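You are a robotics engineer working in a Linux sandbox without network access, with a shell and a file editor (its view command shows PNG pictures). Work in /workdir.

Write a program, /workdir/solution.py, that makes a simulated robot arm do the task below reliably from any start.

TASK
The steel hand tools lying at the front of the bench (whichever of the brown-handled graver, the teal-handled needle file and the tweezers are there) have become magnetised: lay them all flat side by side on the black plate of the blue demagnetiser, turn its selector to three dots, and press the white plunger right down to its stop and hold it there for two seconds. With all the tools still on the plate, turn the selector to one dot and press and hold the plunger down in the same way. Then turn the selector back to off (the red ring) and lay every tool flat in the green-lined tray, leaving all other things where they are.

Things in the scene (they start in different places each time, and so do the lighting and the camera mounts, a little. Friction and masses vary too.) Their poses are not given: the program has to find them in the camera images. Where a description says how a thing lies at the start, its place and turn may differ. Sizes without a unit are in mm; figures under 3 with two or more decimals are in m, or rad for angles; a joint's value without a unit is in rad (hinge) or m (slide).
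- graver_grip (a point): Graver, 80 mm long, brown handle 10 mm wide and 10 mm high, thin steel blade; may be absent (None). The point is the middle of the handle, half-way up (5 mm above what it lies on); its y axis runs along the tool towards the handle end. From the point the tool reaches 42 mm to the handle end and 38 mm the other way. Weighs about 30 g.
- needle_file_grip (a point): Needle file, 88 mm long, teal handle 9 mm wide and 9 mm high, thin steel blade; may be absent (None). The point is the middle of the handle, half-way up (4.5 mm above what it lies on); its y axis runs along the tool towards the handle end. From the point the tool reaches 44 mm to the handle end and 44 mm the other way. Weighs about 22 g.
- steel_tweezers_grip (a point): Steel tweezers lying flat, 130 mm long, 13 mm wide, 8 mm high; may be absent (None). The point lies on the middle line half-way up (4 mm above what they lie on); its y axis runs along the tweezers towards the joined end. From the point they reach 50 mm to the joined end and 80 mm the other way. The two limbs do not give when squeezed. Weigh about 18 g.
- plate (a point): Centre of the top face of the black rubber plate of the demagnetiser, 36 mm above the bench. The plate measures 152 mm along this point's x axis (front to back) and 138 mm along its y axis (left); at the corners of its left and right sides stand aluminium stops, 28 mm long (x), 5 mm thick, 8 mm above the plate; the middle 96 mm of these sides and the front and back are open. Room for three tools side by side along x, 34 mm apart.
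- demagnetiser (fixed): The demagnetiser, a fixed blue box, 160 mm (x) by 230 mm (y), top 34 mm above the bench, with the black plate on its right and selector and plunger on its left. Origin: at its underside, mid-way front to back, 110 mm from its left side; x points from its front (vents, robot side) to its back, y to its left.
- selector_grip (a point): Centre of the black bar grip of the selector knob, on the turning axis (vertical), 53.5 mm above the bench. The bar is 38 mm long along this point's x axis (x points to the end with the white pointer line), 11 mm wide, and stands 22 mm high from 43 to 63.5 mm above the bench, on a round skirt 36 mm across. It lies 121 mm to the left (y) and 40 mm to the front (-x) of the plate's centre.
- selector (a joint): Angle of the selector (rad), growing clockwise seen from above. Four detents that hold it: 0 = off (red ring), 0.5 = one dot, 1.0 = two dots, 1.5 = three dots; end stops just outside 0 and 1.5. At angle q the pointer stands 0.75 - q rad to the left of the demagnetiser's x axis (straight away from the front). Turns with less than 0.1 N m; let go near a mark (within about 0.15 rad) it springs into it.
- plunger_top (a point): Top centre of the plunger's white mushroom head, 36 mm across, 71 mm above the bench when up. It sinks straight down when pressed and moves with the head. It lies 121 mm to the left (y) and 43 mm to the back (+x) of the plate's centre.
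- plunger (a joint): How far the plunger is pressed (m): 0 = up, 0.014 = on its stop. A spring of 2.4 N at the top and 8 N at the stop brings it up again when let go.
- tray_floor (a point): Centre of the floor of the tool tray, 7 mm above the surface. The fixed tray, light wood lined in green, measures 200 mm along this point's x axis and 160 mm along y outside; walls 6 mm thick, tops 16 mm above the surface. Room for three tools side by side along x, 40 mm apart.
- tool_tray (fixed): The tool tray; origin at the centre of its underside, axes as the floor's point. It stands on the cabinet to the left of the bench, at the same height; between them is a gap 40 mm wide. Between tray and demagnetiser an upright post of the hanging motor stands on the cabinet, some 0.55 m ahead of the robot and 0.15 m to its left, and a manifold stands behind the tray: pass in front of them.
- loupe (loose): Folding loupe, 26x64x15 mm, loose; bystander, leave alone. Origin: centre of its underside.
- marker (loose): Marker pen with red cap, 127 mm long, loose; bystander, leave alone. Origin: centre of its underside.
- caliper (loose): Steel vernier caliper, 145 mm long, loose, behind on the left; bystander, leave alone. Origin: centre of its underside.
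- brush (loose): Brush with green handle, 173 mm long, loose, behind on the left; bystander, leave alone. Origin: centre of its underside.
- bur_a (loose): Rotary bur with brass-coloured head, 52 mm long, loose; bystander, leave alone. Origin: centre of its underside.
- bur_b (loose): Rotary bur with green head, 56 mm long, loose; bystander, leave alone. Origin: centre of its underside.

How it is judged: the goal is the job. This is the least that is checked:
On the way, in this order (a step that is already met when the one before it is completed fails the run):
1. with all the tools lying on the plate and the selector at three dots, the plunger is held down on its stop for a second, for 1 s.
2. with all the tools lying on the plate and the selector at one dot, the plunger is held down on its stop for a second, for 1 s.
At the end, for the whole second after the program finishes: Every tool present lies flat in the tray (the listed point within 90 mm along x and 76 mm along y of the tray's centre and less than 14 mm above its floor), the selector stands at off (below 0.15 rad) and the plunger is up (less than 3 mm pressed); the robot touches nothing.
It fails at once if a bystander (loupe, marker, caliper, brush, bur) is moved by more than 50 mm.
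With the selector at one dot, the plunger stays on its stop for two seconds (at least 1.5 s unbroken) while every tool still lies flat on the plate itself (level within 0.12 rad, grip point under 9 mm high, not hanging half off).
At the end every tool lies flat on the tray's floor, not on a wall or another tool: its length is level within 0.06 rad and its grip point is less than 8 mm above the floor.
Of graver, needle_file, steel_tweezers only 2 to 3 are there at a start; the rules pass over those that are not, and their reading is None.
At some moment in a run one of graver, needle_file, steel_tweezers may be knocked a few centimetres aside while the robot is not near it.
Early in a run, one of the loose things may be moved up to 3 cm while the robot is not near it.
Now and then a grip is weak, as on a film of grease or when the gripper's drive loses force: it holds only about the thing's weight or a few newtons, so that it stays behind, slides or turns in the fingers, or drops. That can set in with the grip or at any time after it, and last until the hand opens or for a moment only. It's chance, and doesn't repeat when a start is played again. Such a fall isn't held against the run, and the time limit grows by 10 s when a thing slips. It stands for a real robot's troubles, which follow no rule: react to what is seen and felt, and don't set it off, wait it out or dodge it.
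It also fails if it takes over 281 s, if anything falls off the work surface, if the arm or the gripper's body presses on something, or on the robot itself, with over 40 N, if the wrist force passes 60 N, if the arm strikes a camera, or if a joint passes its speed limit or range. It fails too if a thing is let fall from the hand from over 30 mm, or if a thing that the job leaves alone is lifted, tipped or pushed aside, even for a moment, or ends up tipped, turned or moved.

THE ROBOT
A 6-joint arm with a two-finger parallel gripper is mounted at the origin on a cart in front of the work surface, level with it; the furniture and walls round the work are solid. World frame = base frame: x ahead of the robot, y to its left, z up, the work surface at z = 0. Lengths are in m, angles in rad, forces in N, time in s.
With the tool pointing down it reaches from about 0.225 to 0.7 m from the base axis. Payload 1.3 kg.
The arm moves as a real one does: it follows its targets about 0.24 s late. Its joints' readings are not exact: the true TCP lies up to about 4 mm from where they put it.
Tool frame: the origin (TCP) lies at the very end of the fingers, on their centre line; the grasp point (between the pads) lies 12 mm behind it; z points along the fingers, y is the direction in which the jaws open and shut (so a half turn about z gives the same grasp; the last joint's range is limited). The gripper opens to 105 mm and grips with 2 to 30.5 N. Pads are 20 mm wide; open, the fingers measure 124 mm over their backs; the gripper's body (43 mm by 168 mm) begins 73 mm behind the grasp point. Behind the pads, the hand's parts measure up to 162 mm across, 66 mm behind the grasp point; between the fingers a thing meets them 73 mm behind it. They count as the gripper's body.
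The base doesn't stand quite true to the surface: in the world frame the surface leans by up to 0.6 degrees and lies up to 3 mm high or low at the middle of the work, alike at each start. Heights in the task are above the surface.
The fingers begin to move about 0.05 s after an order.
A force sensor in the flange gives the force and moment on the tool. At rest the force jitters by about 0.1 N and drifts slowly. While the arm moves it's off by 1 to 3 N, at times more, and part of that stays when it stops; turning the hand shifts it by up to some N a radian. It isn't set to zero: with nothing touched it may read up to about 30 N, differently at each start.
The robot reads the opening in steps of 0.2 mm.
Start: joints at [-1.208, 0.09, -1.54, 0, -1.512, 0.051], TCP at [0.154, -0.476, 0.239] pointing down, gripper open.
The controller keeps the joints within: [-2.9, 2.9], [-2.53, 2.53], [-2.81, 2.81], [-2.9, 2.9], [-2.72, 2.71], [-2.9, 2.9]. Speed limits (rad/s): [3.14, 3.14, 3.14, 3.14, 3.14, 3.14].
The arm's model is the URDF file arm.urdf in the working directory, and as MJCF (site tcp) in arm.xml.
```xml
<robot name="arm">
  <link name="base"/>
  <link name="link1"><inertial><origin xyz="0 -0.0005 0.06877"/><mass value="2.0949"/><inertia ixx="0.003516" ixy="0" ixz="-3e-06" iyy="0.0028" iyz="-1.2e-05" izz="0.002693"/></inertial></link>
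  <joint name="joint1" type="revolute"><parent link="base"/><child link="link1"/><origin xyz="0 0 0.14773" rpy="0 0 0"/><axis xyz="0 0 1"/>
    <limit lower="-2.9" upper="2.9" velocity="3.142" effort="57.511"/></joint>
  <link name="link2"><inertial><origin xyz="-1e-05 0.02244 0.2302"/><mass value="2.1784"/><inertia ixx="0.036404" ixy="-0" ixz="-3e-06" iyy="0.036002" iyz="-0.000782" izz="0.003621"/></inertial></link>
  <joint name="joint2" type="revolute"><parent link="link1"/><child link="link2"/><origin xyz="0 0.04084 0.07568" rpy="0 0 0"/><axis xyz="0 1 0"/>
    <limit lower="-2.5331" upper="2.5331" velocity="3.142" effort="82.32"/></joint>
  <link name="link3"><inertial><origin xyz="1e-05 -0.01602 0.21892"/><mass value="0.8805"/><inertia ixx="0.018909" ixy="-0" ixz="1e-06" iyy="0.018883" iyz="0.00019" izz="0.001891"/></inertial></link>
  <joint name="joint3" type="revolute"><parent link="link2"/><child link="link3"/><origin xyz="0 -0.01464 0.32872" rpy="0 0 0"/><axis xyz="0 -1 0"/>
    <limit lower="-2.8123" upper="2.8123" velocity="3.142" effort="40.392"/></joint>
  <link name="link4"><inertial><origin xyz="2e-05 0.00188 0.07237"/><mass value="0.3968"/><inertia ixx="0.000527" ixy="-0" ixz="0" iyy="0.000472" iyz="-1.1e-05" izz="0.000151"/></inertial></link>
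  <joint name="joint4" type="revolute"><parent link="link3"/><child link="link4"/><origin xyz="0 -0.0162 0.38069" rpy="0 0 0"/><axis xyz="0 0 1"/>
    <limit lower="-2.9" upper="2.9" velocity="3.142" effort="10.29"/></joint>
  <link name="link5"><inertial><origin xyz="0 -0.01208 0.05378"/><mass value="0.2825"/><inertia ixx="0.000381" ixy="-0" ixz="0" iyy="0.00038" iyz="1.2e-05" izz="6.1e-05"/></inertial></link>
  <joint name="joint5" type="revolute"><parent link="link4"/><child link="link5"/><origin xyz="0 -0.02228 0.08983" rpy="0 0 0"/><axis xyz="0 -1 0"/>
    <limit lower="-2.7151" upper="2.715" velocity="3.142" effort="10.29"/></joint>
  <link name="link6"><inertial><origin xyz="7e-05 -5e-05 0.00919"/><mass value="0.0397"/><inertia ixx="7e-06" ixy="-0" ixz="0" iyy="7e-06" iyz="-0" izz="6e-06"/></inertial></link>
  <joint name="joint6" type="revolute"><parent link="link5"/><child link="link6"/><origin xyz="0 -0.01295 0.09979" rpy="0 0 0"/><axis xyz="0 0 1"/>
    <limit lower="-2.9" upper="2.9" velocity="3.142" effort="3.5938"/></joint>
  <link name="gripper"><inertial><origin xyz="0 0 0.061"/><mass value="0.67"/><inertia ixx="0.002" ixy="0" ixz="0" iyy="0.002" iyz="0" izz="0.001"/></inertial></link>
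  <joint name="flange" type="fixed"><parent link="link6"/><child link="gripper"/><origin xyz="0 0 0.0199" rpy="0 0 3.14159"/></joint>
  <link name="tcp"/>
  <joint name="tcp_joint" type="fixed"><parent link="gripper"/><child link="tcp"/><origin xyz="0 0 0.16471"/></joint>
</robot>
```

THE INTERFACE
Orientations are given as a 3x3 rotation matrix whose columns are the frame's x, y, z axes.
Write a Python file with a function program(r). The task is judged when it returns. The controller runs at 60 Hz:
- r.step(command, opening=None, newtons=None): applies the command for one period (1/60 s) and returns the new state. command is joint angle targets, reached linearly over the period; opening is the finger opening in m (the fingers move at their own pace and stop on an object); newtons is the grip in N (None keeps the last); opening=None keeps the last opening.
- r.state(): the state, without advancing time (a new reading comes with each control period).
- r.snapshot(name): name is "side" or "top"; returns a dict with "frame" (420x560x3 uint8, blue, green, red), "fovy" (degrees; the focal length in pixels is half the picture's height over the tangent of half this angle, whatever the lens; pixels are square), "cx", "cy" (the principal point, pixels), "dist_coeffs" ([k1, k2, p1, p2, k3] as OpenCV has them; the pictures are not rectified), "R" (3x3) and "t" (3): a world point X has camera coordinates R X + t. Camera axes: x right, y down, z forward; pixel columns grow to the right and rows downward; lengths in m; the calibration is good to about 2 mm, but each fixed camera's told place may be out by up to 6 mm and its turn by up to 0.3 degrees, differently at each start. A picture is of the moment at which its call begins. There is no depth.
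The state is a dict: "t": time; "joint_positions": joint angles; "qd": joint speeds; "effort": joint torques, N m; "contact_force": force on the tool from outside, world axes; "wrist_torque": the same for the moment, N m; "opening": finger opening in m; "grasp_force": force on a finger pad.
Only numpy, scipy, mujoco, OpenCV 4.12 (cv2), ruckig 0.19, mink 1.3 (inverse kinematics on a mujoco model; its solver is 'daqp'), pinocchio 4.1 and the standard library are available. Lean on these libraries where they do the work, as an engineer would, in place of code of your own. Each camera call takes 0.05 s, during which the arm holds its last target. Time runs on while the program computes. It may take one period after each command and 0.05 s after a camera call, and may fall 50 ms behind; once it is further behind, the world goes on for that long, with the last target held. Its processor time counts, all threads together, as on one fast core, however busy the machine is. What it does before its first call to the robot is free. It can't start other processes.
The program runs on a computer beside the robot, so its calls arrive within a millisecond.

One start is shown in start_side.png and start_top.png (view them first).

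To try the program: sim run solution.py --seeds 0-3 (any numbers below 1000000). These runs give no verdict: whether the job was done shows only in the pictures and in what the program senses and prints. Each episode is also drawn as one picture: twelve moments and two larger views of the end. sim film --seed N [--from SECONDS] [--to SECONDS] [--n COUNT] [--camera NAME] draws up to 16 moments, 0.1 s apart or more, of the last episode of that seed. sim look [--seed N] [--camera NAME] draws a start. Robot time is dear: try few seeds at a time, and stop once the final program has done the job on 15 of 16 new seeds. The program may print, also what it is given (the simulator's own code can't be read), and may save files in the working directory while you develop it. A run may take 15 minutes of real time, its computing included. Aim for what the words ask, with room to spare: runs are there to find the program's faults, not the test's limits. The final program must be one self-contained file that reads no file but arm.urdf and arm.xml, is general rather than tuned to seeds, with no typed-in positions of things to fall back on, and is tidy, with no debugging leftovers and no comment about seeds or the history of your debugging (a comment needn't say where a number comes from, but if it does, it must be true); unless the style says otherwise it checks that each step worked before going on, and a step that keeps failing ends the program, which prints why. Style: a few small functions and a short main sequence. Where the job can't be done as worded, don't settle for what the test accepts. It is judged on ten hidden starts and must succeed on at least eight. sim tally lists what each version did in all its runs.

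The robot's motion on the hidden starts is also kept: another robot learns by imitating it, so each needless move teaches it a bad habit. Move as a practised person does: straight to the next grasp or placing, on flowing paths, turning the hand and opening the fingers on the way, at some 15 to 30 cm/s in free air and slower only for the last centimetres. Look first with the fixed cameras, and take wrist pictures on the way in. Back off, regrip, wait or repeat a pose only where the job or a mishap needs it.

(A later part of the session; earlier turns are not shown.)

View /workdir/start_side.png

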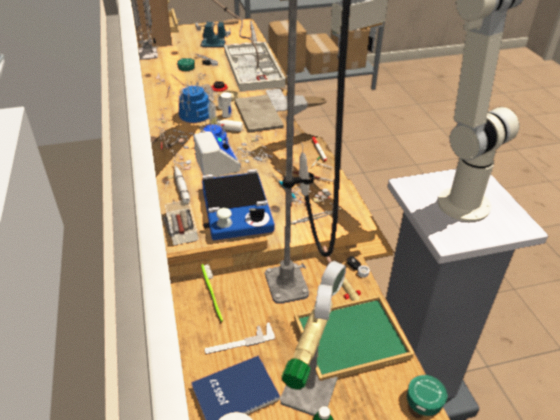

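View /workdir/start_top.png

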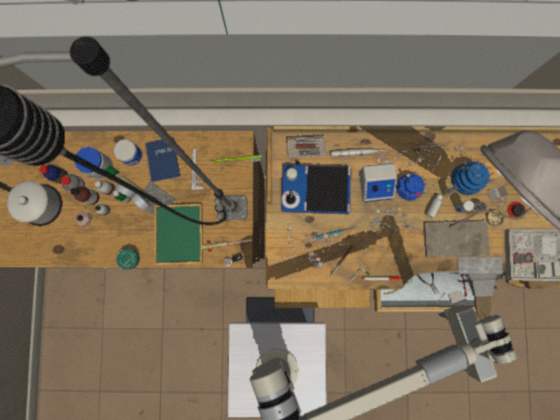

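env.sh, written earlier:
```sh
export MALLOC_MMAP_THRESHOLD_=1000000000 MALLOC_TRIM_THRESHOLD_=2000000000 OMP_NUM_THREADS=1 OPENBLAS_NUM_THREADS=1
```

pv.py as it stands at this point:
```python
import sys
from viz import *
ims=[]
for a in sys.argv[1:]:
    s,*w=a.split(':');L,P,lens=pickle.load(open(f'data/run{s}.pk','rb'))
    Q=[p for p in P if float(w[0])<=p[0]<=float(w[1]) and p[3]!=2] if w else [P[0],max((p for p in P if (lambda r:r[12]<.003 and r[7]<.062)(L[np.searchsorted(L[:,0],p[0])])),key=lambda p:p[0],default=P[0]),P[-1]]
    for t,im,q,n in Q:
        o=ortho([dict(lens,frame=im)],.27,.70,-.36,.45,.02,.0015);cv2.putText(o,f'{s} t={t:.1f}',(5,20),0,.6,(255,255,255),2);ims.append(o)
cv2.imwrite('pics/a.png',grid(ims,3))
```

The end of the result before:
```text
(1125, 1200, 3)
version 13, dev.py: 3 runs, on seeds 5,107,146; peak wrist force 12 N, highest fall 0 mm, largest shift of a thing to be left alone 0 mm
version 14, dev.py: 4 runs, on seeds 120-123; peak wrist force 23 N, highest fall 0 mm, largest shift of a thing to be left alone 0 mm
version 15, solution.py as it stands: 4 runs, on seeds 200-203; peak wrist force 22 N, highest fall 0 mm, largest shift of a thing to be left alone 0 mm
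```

```bash
cd /workdir && . ./env.sh && sim run solution.py --seeds 204-207 | grep -v drawn
cat > ends.py <<'E'
import sys,glob,cv2,numpy as np
t=[]
for s in sys.argv[1:]:
    im=cv2.imread(sorted(glob.glob(f'pics/film_*_{s}.png'))[-1])
    c=cv2.resize(im[825:1115,770:1120],None,fx=1.9,fy=1.9,interpolation=cv2.INTER_CUBIC)
    cv2.putText(c,s,(5,25),0,0.9,(0,255,255),2)
    d=cv2.resize(im[815:985,110:460],None,fx=1.9,fy=1.9,interpolation=cv2.INTER_CUBIC)
    t.append(np.vstack([c,d]))
cv2.imwrite('pics/a.png',np.vstack([np.hstack(t[i:i+2]) for i in range(0,len(t),2)]))
E
python3 ends.py 200 201 202 203; cp pics/a.png pics/b.png; python3 ends.py 204 205 206 207
```

View /workdir/pics/b.png

View /workdir/pics/a.png

```text
seed 204: ran (61.15 s, 0.33 s of it while the program computed)
  peaks (forces smoothed over 0.04 s; joint_speed as a share of its limit): {'wrist_N': 22.01, 'joint_speed': 0.67}
  printed:
    Found: tweezers, graver, needle file
    38.9 s: looking for the graver, which is not where it was
    38.9 s: looking for the tweezers, which is not where it was
    Done: the tools are demagnetised and lie in the tray; the selector is off.
seed 205: ran (55.71 s, 0.19 s of it while the program computed)
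  peaks (forces smoothed over 0.04 s; joint_speed as a share of its limit): {'wrist_N': 21.84, 'joint_speed': 0.52}
  printed:
    Found: needle file, tweezers, graver
    40.7 s: looking for the graver, which is not where it was
    Done: the tools are demagnetised and lie in the tray; the selector is off.
seed 206: ran (46.14 s, 0.28 s of it while the program computed)
  peaks (forces smoothed over 0.04 s; joint_speed as a share of its limit): {'wrist_N': 21.67, 'joint_speed': 0.66}
  printed:
    Found: needle file, tweezers
    Done: the tools are demagnetised and lie in the tray; the selector is off.
seed 207: ran (65.09 s, 0.23 s of it while the program computed)
  peaks (forces smoothed over 0.04 s; joint_speed as a share of its limit): {'wrist_N': 21.06, 'joint_speed': 0.68}
  printed:
    Found: needle file, graver, tweezers
    34.0 s: the tweezers slipped out of the fingers
    52.9 s: looking for the needle file, which is not where it was
    Done: the tools are demagnetised and lie in the tray; the selector is off.
4 run
```

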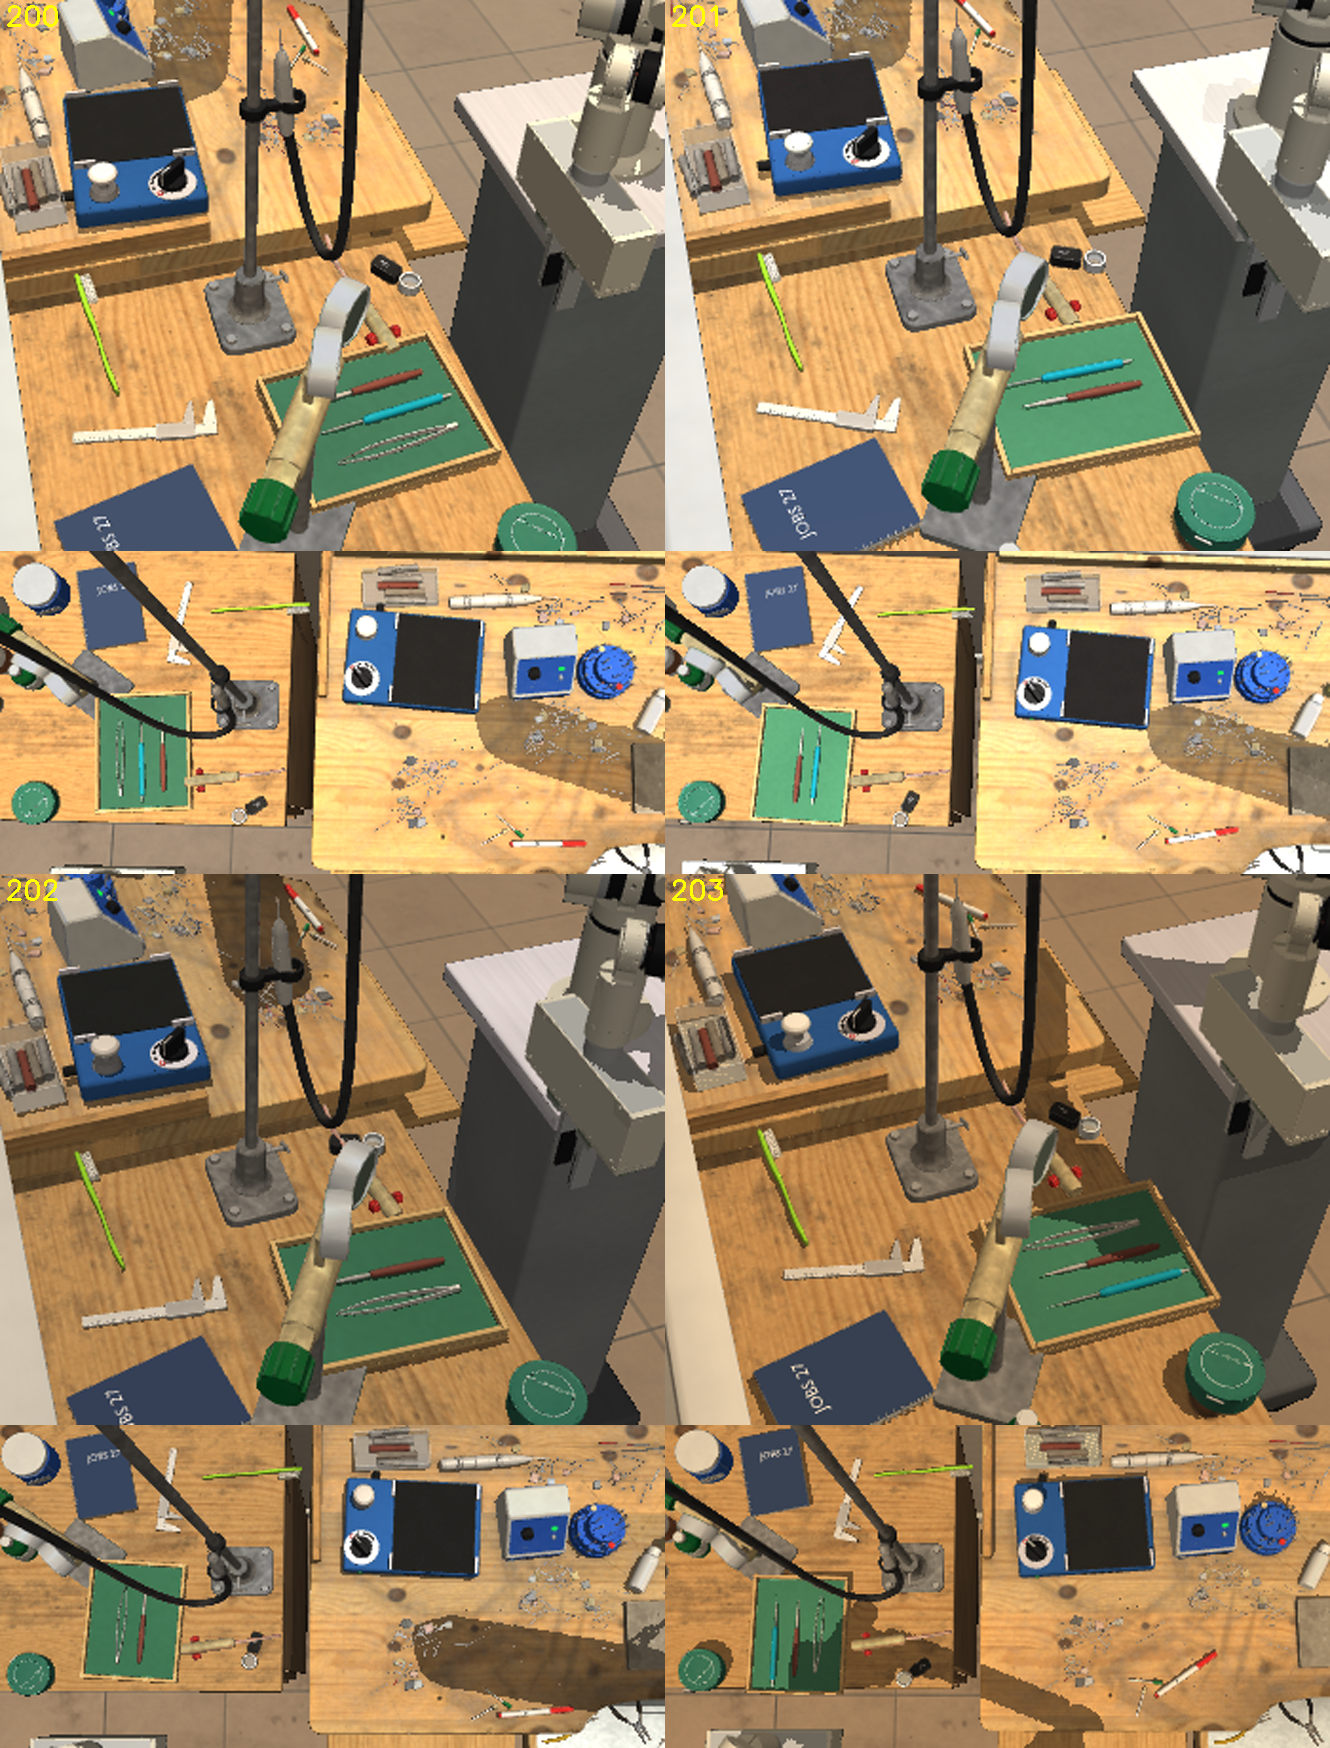

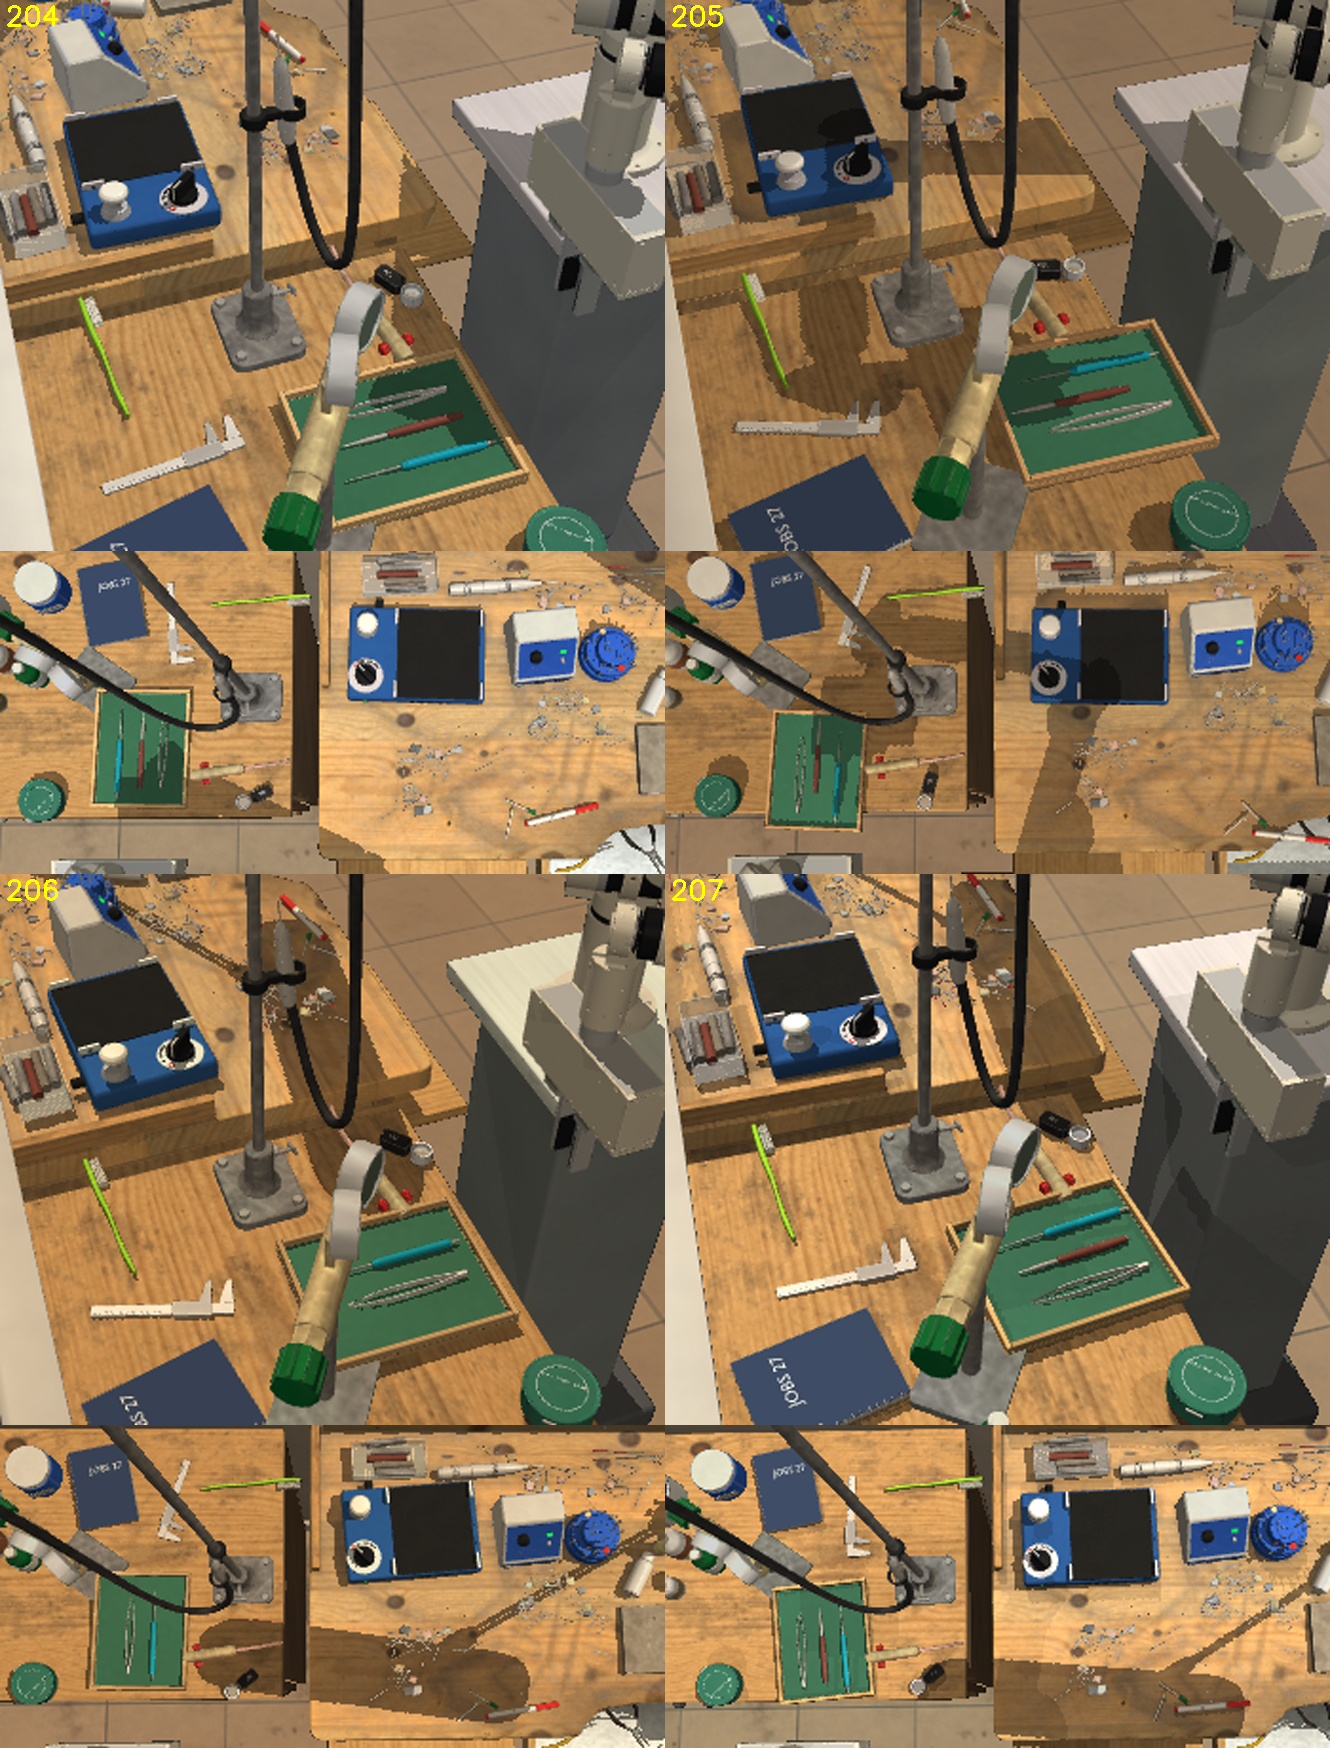

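```bash
cd /workdir && . ./env.sh && sim run solution.py --seeds 208-211 | grep -v drawn; python3 ends.py 208 209 210 211
python3 - <<'E'
import cv2,glob,numpy as np
im=cv2.imread(sorted(glob.glob('pics/film_*_204.png'))[-1])
a=cv2.resize(im[1000:1110,910:1060],None,fx=4,fy=4,interpolation=cv2.INTER_CUBIC)
b=cv2.resize(im[875:963,140:228],None,fx=5,fy=5,interpolation=cv2.INTER_CUBIC)
cv2.imwrite('pics/b.png',np.hstack([a,b]))
cv2.imwrite('pics/a.png',cv2.resize(cv2.imread('pics/a.png'),None,fx=.8,fy=.8,interpolation=cv2.INTER_AREA))
E
```

View /workdir/pics/b.png

View /workdir/pics/a.png

```text
seed 208: ran (46.03 s, 0.21 s of it while the program computed)
  peaks (forces smoothed over 0.04 s; joint_speed as a share of its limit): {'wrist_N': 22.02, 'joint_speed': 0.68}
  printed:
    Found: graver, needle file
    35.3 s: looking for the graver, which is not where it was
    Done: the tools are demagnetised and lie in the tray; the selector is off.
seed 209: ran (57.99 s, 0.28 s of it while the program computed)
  peaks (forces smoothed over 0.04 s; joint_speed as a share of its limit): {'wrist_N': 21.44, 'joint_speed': 0.65}
  printed:
    Found: needle file, tweezers, graver
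    3.6 s: looking for the graver, which is not where it was
    Done: the tools are demagnetised and lie in the tray; the selector is off.
seed 210: ran (46.34 s, 0.23 s of it while the program computed)
  peaks (forces smoothed over 0.04 s; joint_speed as a share of its limit): {'wrist_N': 22.32, 'joint_speed': 0.65}
  printed:
    Found: tweezers, graver
    Done: the tools are demagnetised and lie in the tray; the selector is off.
seed 211: ran (63.78 s, 0.23 s of it while the program computed)
  peaks (forces smoothed over 0.04 s; joint_speed as a share of its limit): {'wrist_N': 22.8, 'joint_speed': 0.63}
  printed:
    Found: needle file, graver, tweezers
    43.6 s: looking for the tweezers, which is not where it was
    52.1 s: the needle file slipped out of the fingers
    Done: the tools are demagnetised and lie in the tray; the selector is off.
4 run
```

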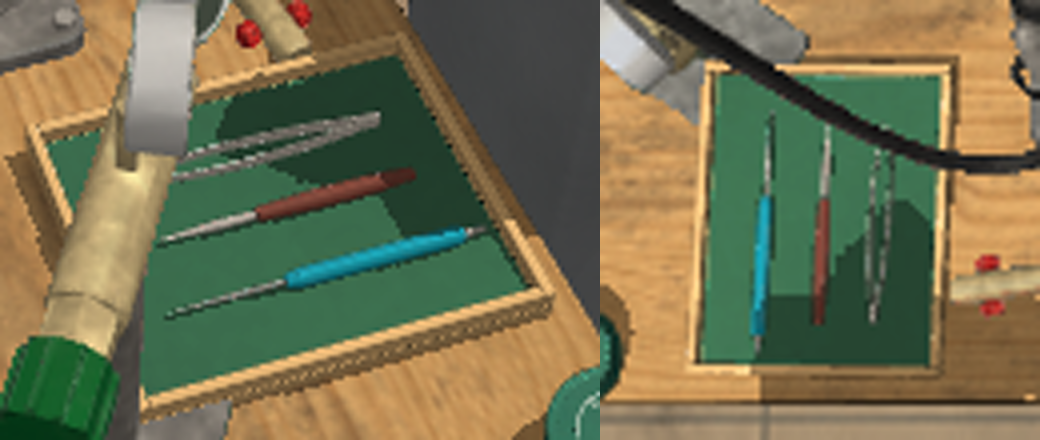

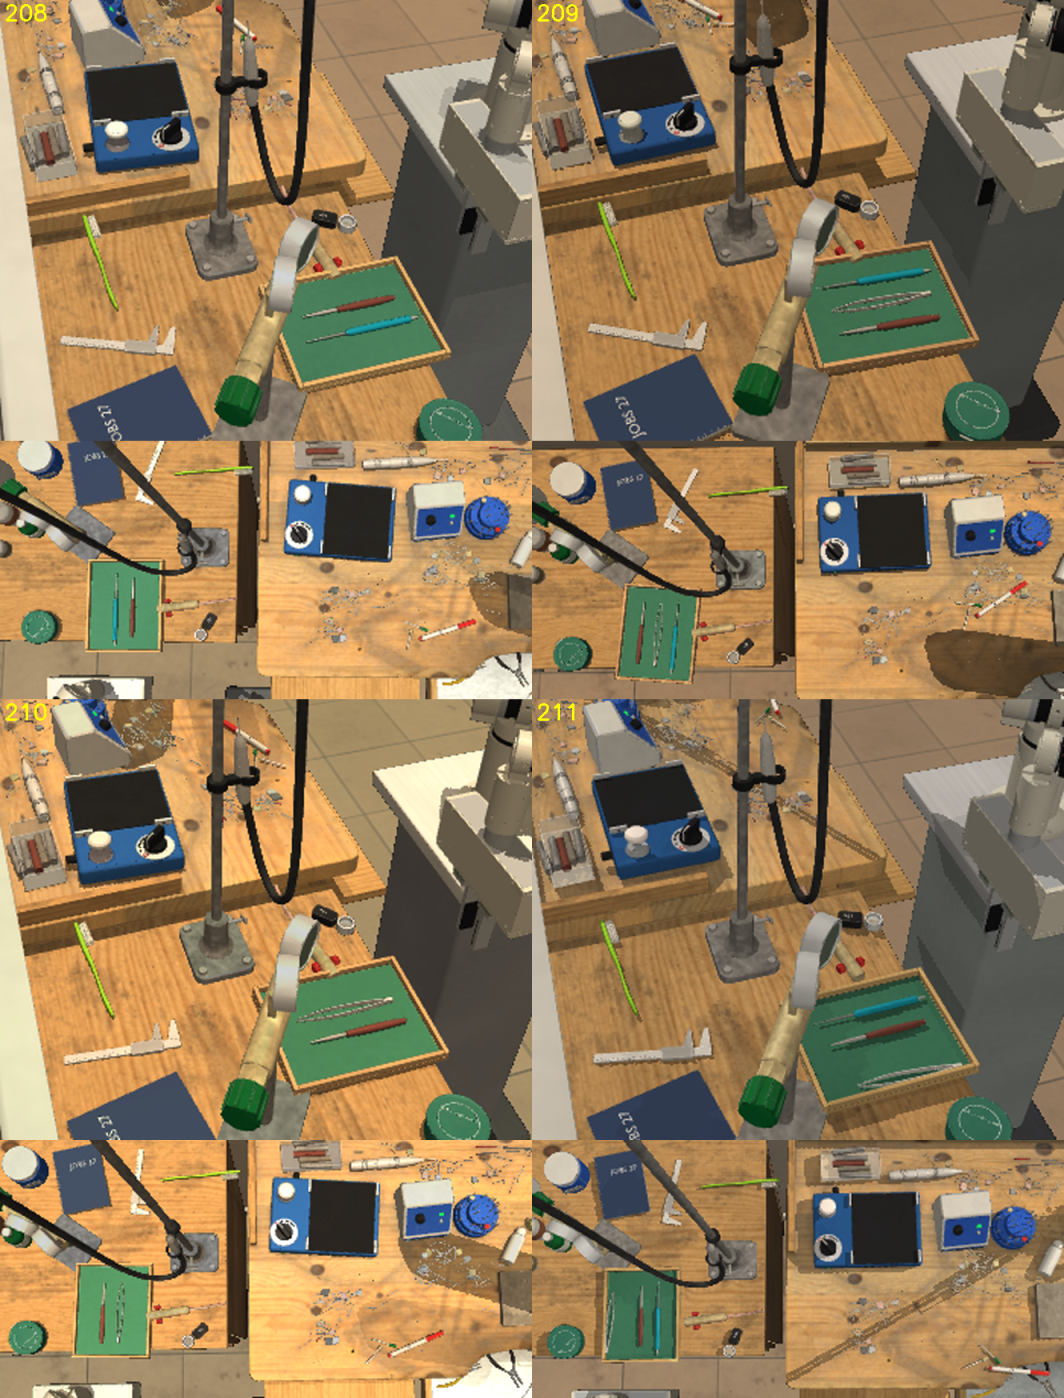

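```bash
cd /workdir && . ./env.sh && python3 - <<'E'
import cv2,glob,numpy as np
im=cv2.imread(sorted(glob.glob('pics/film_*_211.png'))[-1])
a=cv2.resize(im[1020:1110,940:1080],None,fx=6,fy=6,interpolation=cv2.INTER_CUBIC)
b=cv2.resize(im[885:975,140:230],None,fx=6,fy=6,interpolation=cv2.INTER_CUBIC)
cv2.imwrite('pics/b.png',np.hstack([a,b]))
E
```

View /workdir/pics/b.png

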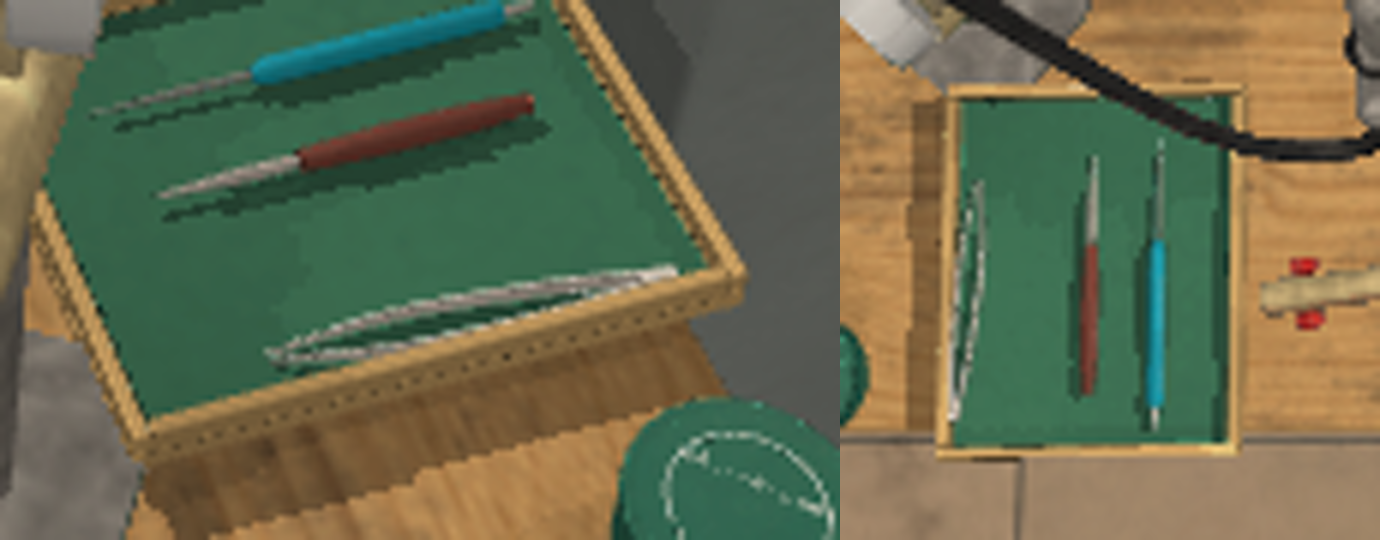

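```bash
cd /workdir && . ./env.sh && sim run solution.py --seeds 212-215 | grep -v drawn; python3 ends.py 212 213 214 215; sim tally | tail -1
python3 - <<'E'
import cv2
cv2.imwrite('pics/a.png',cv2.resize(cv2.imread('pics/a.png'),None,fx=.8,fy=.8,interpolation=cv2.INTER_AREA))
E
```

View /workdir/pics/a.png

```text
seed 212: ran (48.5 s, 0.33 s of it while the program computed)
  peaks (forces smoothed over 0.04 s; joint_speed as a share of its limit): {'wrist_N': 21.85, 'joint_speed': 0.66}
  printed:
    Found: graver, tweezers
    6.0 s: looking for the tweezers, which is not where it was
    6.0 s: a tool has moved out of sight
    8.6 s: looking for the tweezers, which is not where it was
    Done: the tools are demagnetised and lie in the tray; the selector is off.
seed 213: ran (44.98 s, 0.41 s of it while the program computed)
  peaks (forces smoothed over 0.04 s; joint_speed as a share of its limit): {'wrist_N': 22.29, 'joint_speed': 0.64}
  printed:
    Found: tweezers, graver
    Done: the tools are demagnetised and lie in the tray; the selector is off.
seed 214: ran (57.17 s, 0.5 s of it while the program computed)
  peaks (forces smoothed over 0.04 s; joint_speed as a share of its limit): {'wrist_N': 22.42, 'joint_speed': 0.65}
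  printed:
    Found: needle file, graver, tweezers
    42.3 s: looking for the tweezers, which is not where it was
    Done: the tools are demagnetised and lie in the tray; the selector is off.
seed 215: ran (44.85 s, 0.33 s of it while the program computed)
  peaks (forces smoothed over 0.04 s; joint_speed as a share of its limit): {'wrist_N': 21.95, 'joint_speed': 0.61}
  printed:
    Found: tweezers, needle file
    Done: the tools are demagnetised and lie in the tray; the selector is off.
4 run
version 15, solution.py as it stands: 16 runs, on seeds 200-215; peak wrist force 23 N, highest fall 0 mm, largest shift of a thing to be left alone 0 mm
```

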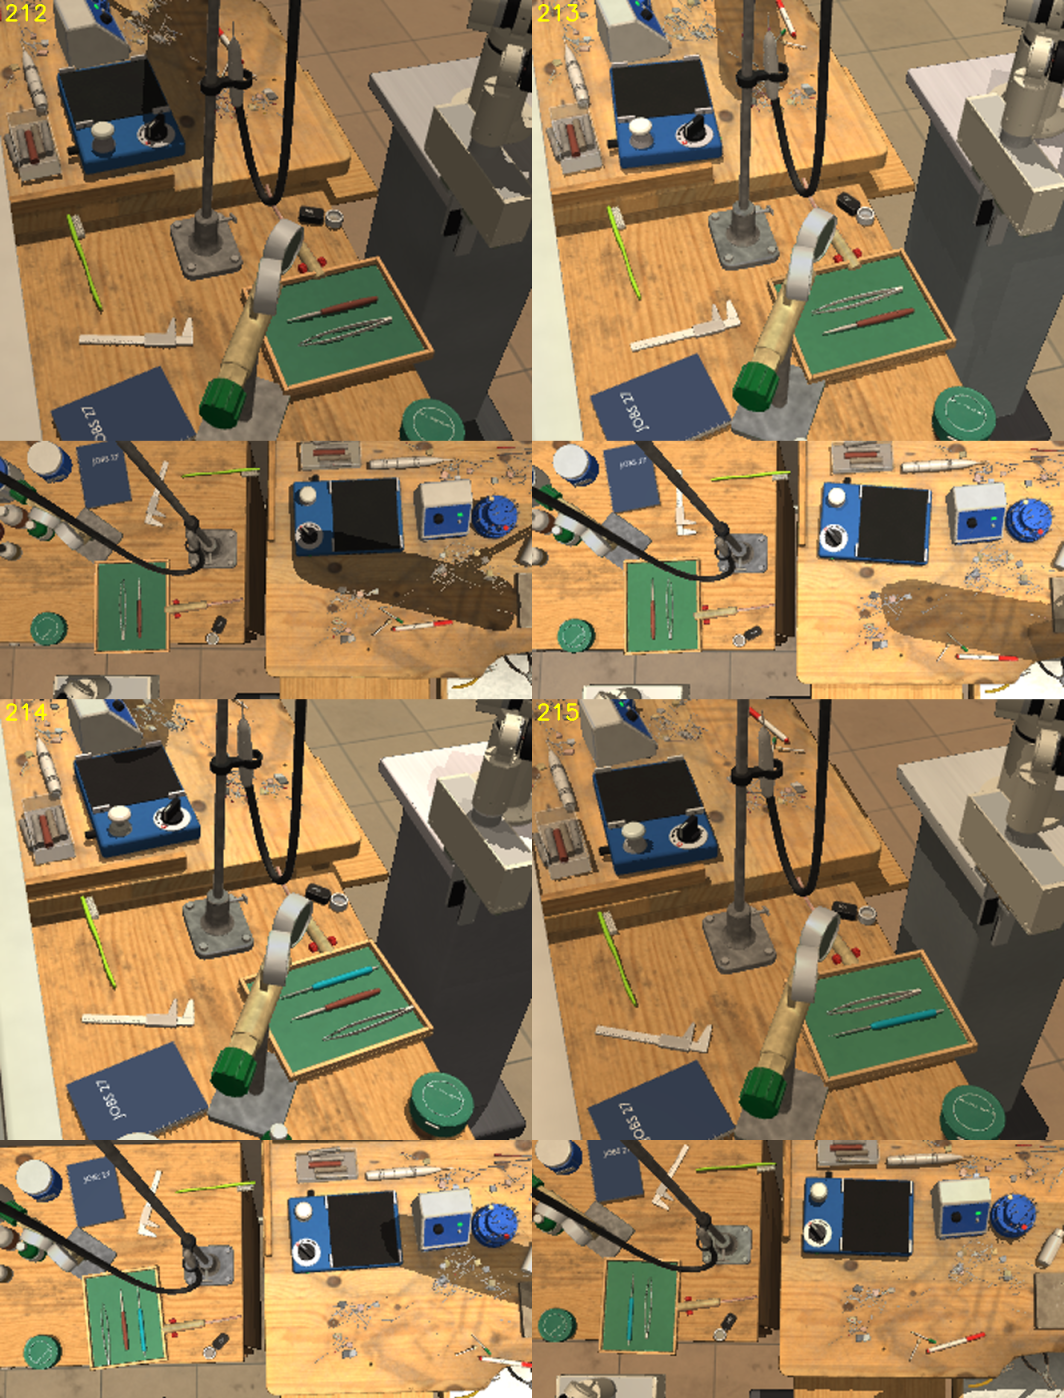

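```bash
cd /workdir && . ./env.sh && rm -rf mid; mkdir mid; for p in 200:29 201:22 202:23.5 203:33.5 204:30 205:28 206:23.5 207:28 208:23.5 209:29 210:23.5 211:29 212:26 213:22.5 214:28.5 215:22.5; do s=${p%:*}; t=${p#*:}; f=$(sim film --seed $s --from $t --to $(python3 -c "print($t+0.1)") --n 1 --camera side | grep -o '/workdir/[^ ]*png'); cp $f mid/$s.png; done; python3 -c "
import cv2;print(cv2.imread('mid/200.png').shape)"; ls mid
```

```text
(450, 1200, 3)
200.png
201.png
202.png
203.png
204.png
205.png
206.png
207.png
208.png
209.png
210.png
211.png
212.png
213.png
214.png
215.png
```

```bash
cd /workdir && . ./env.sh && python3 - <<'E'
import cv2,glob,numpy as np
t=[]
for s in range(200,216):
    c=cv2.resize(cv2.imread(f'mid/{s}.png')[170:285,185:310],None,fx=2.5,fy=2.5,interpolation=cv2.INTER_CUBIC)
    cv2.putText(c,str(s),(5,20),0,0.7,(0,255,255),2);t.append(c)
g=np.vstack([np.hstack(t[i:i+4]) for i in range(0,16,4)])
b=np.hstack([cv2.imread(sorted(glob.glob(f'pics/film_*_{s}.png'))[-1])[880:995,265:470] for s in (201,208)])
b=cv2.resize(b,(g.shape[1],350),interpolation=cv2.INTER_CUBIC)
cv2.imwrite('pics/a.png',np.vstack([g,b]))
E
```

View /workdir/pics/a.png

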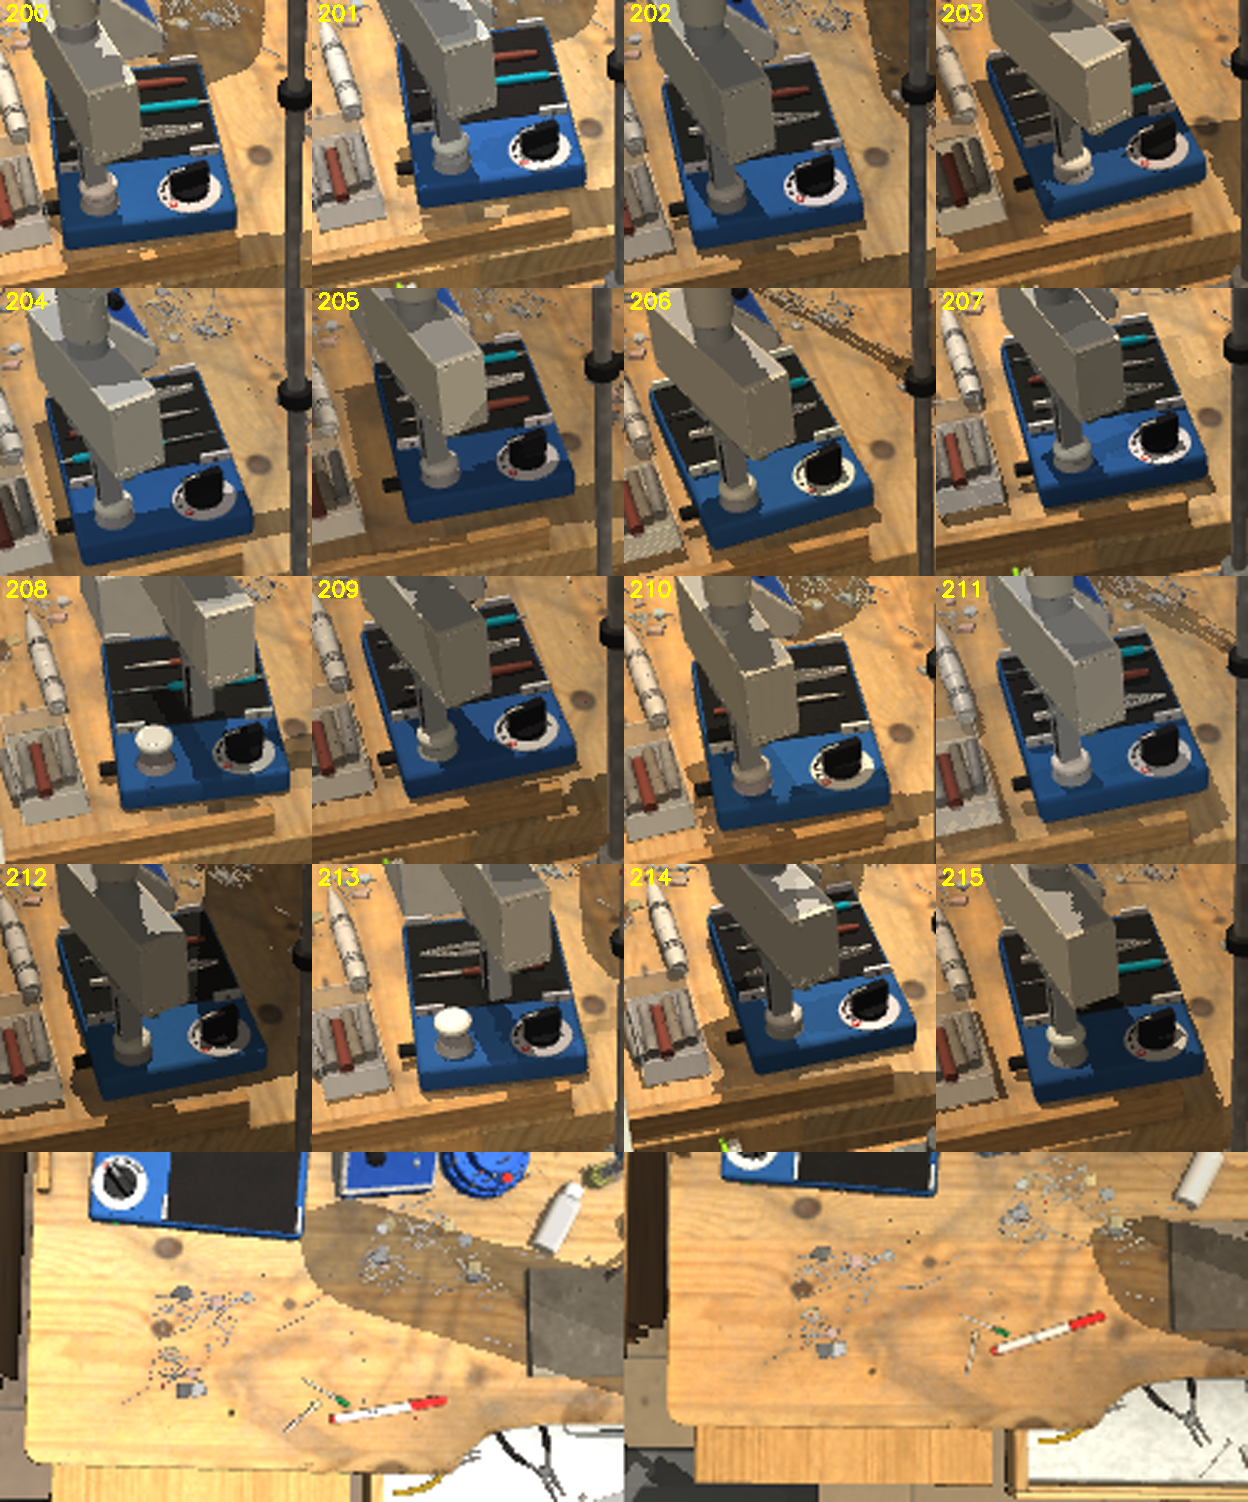

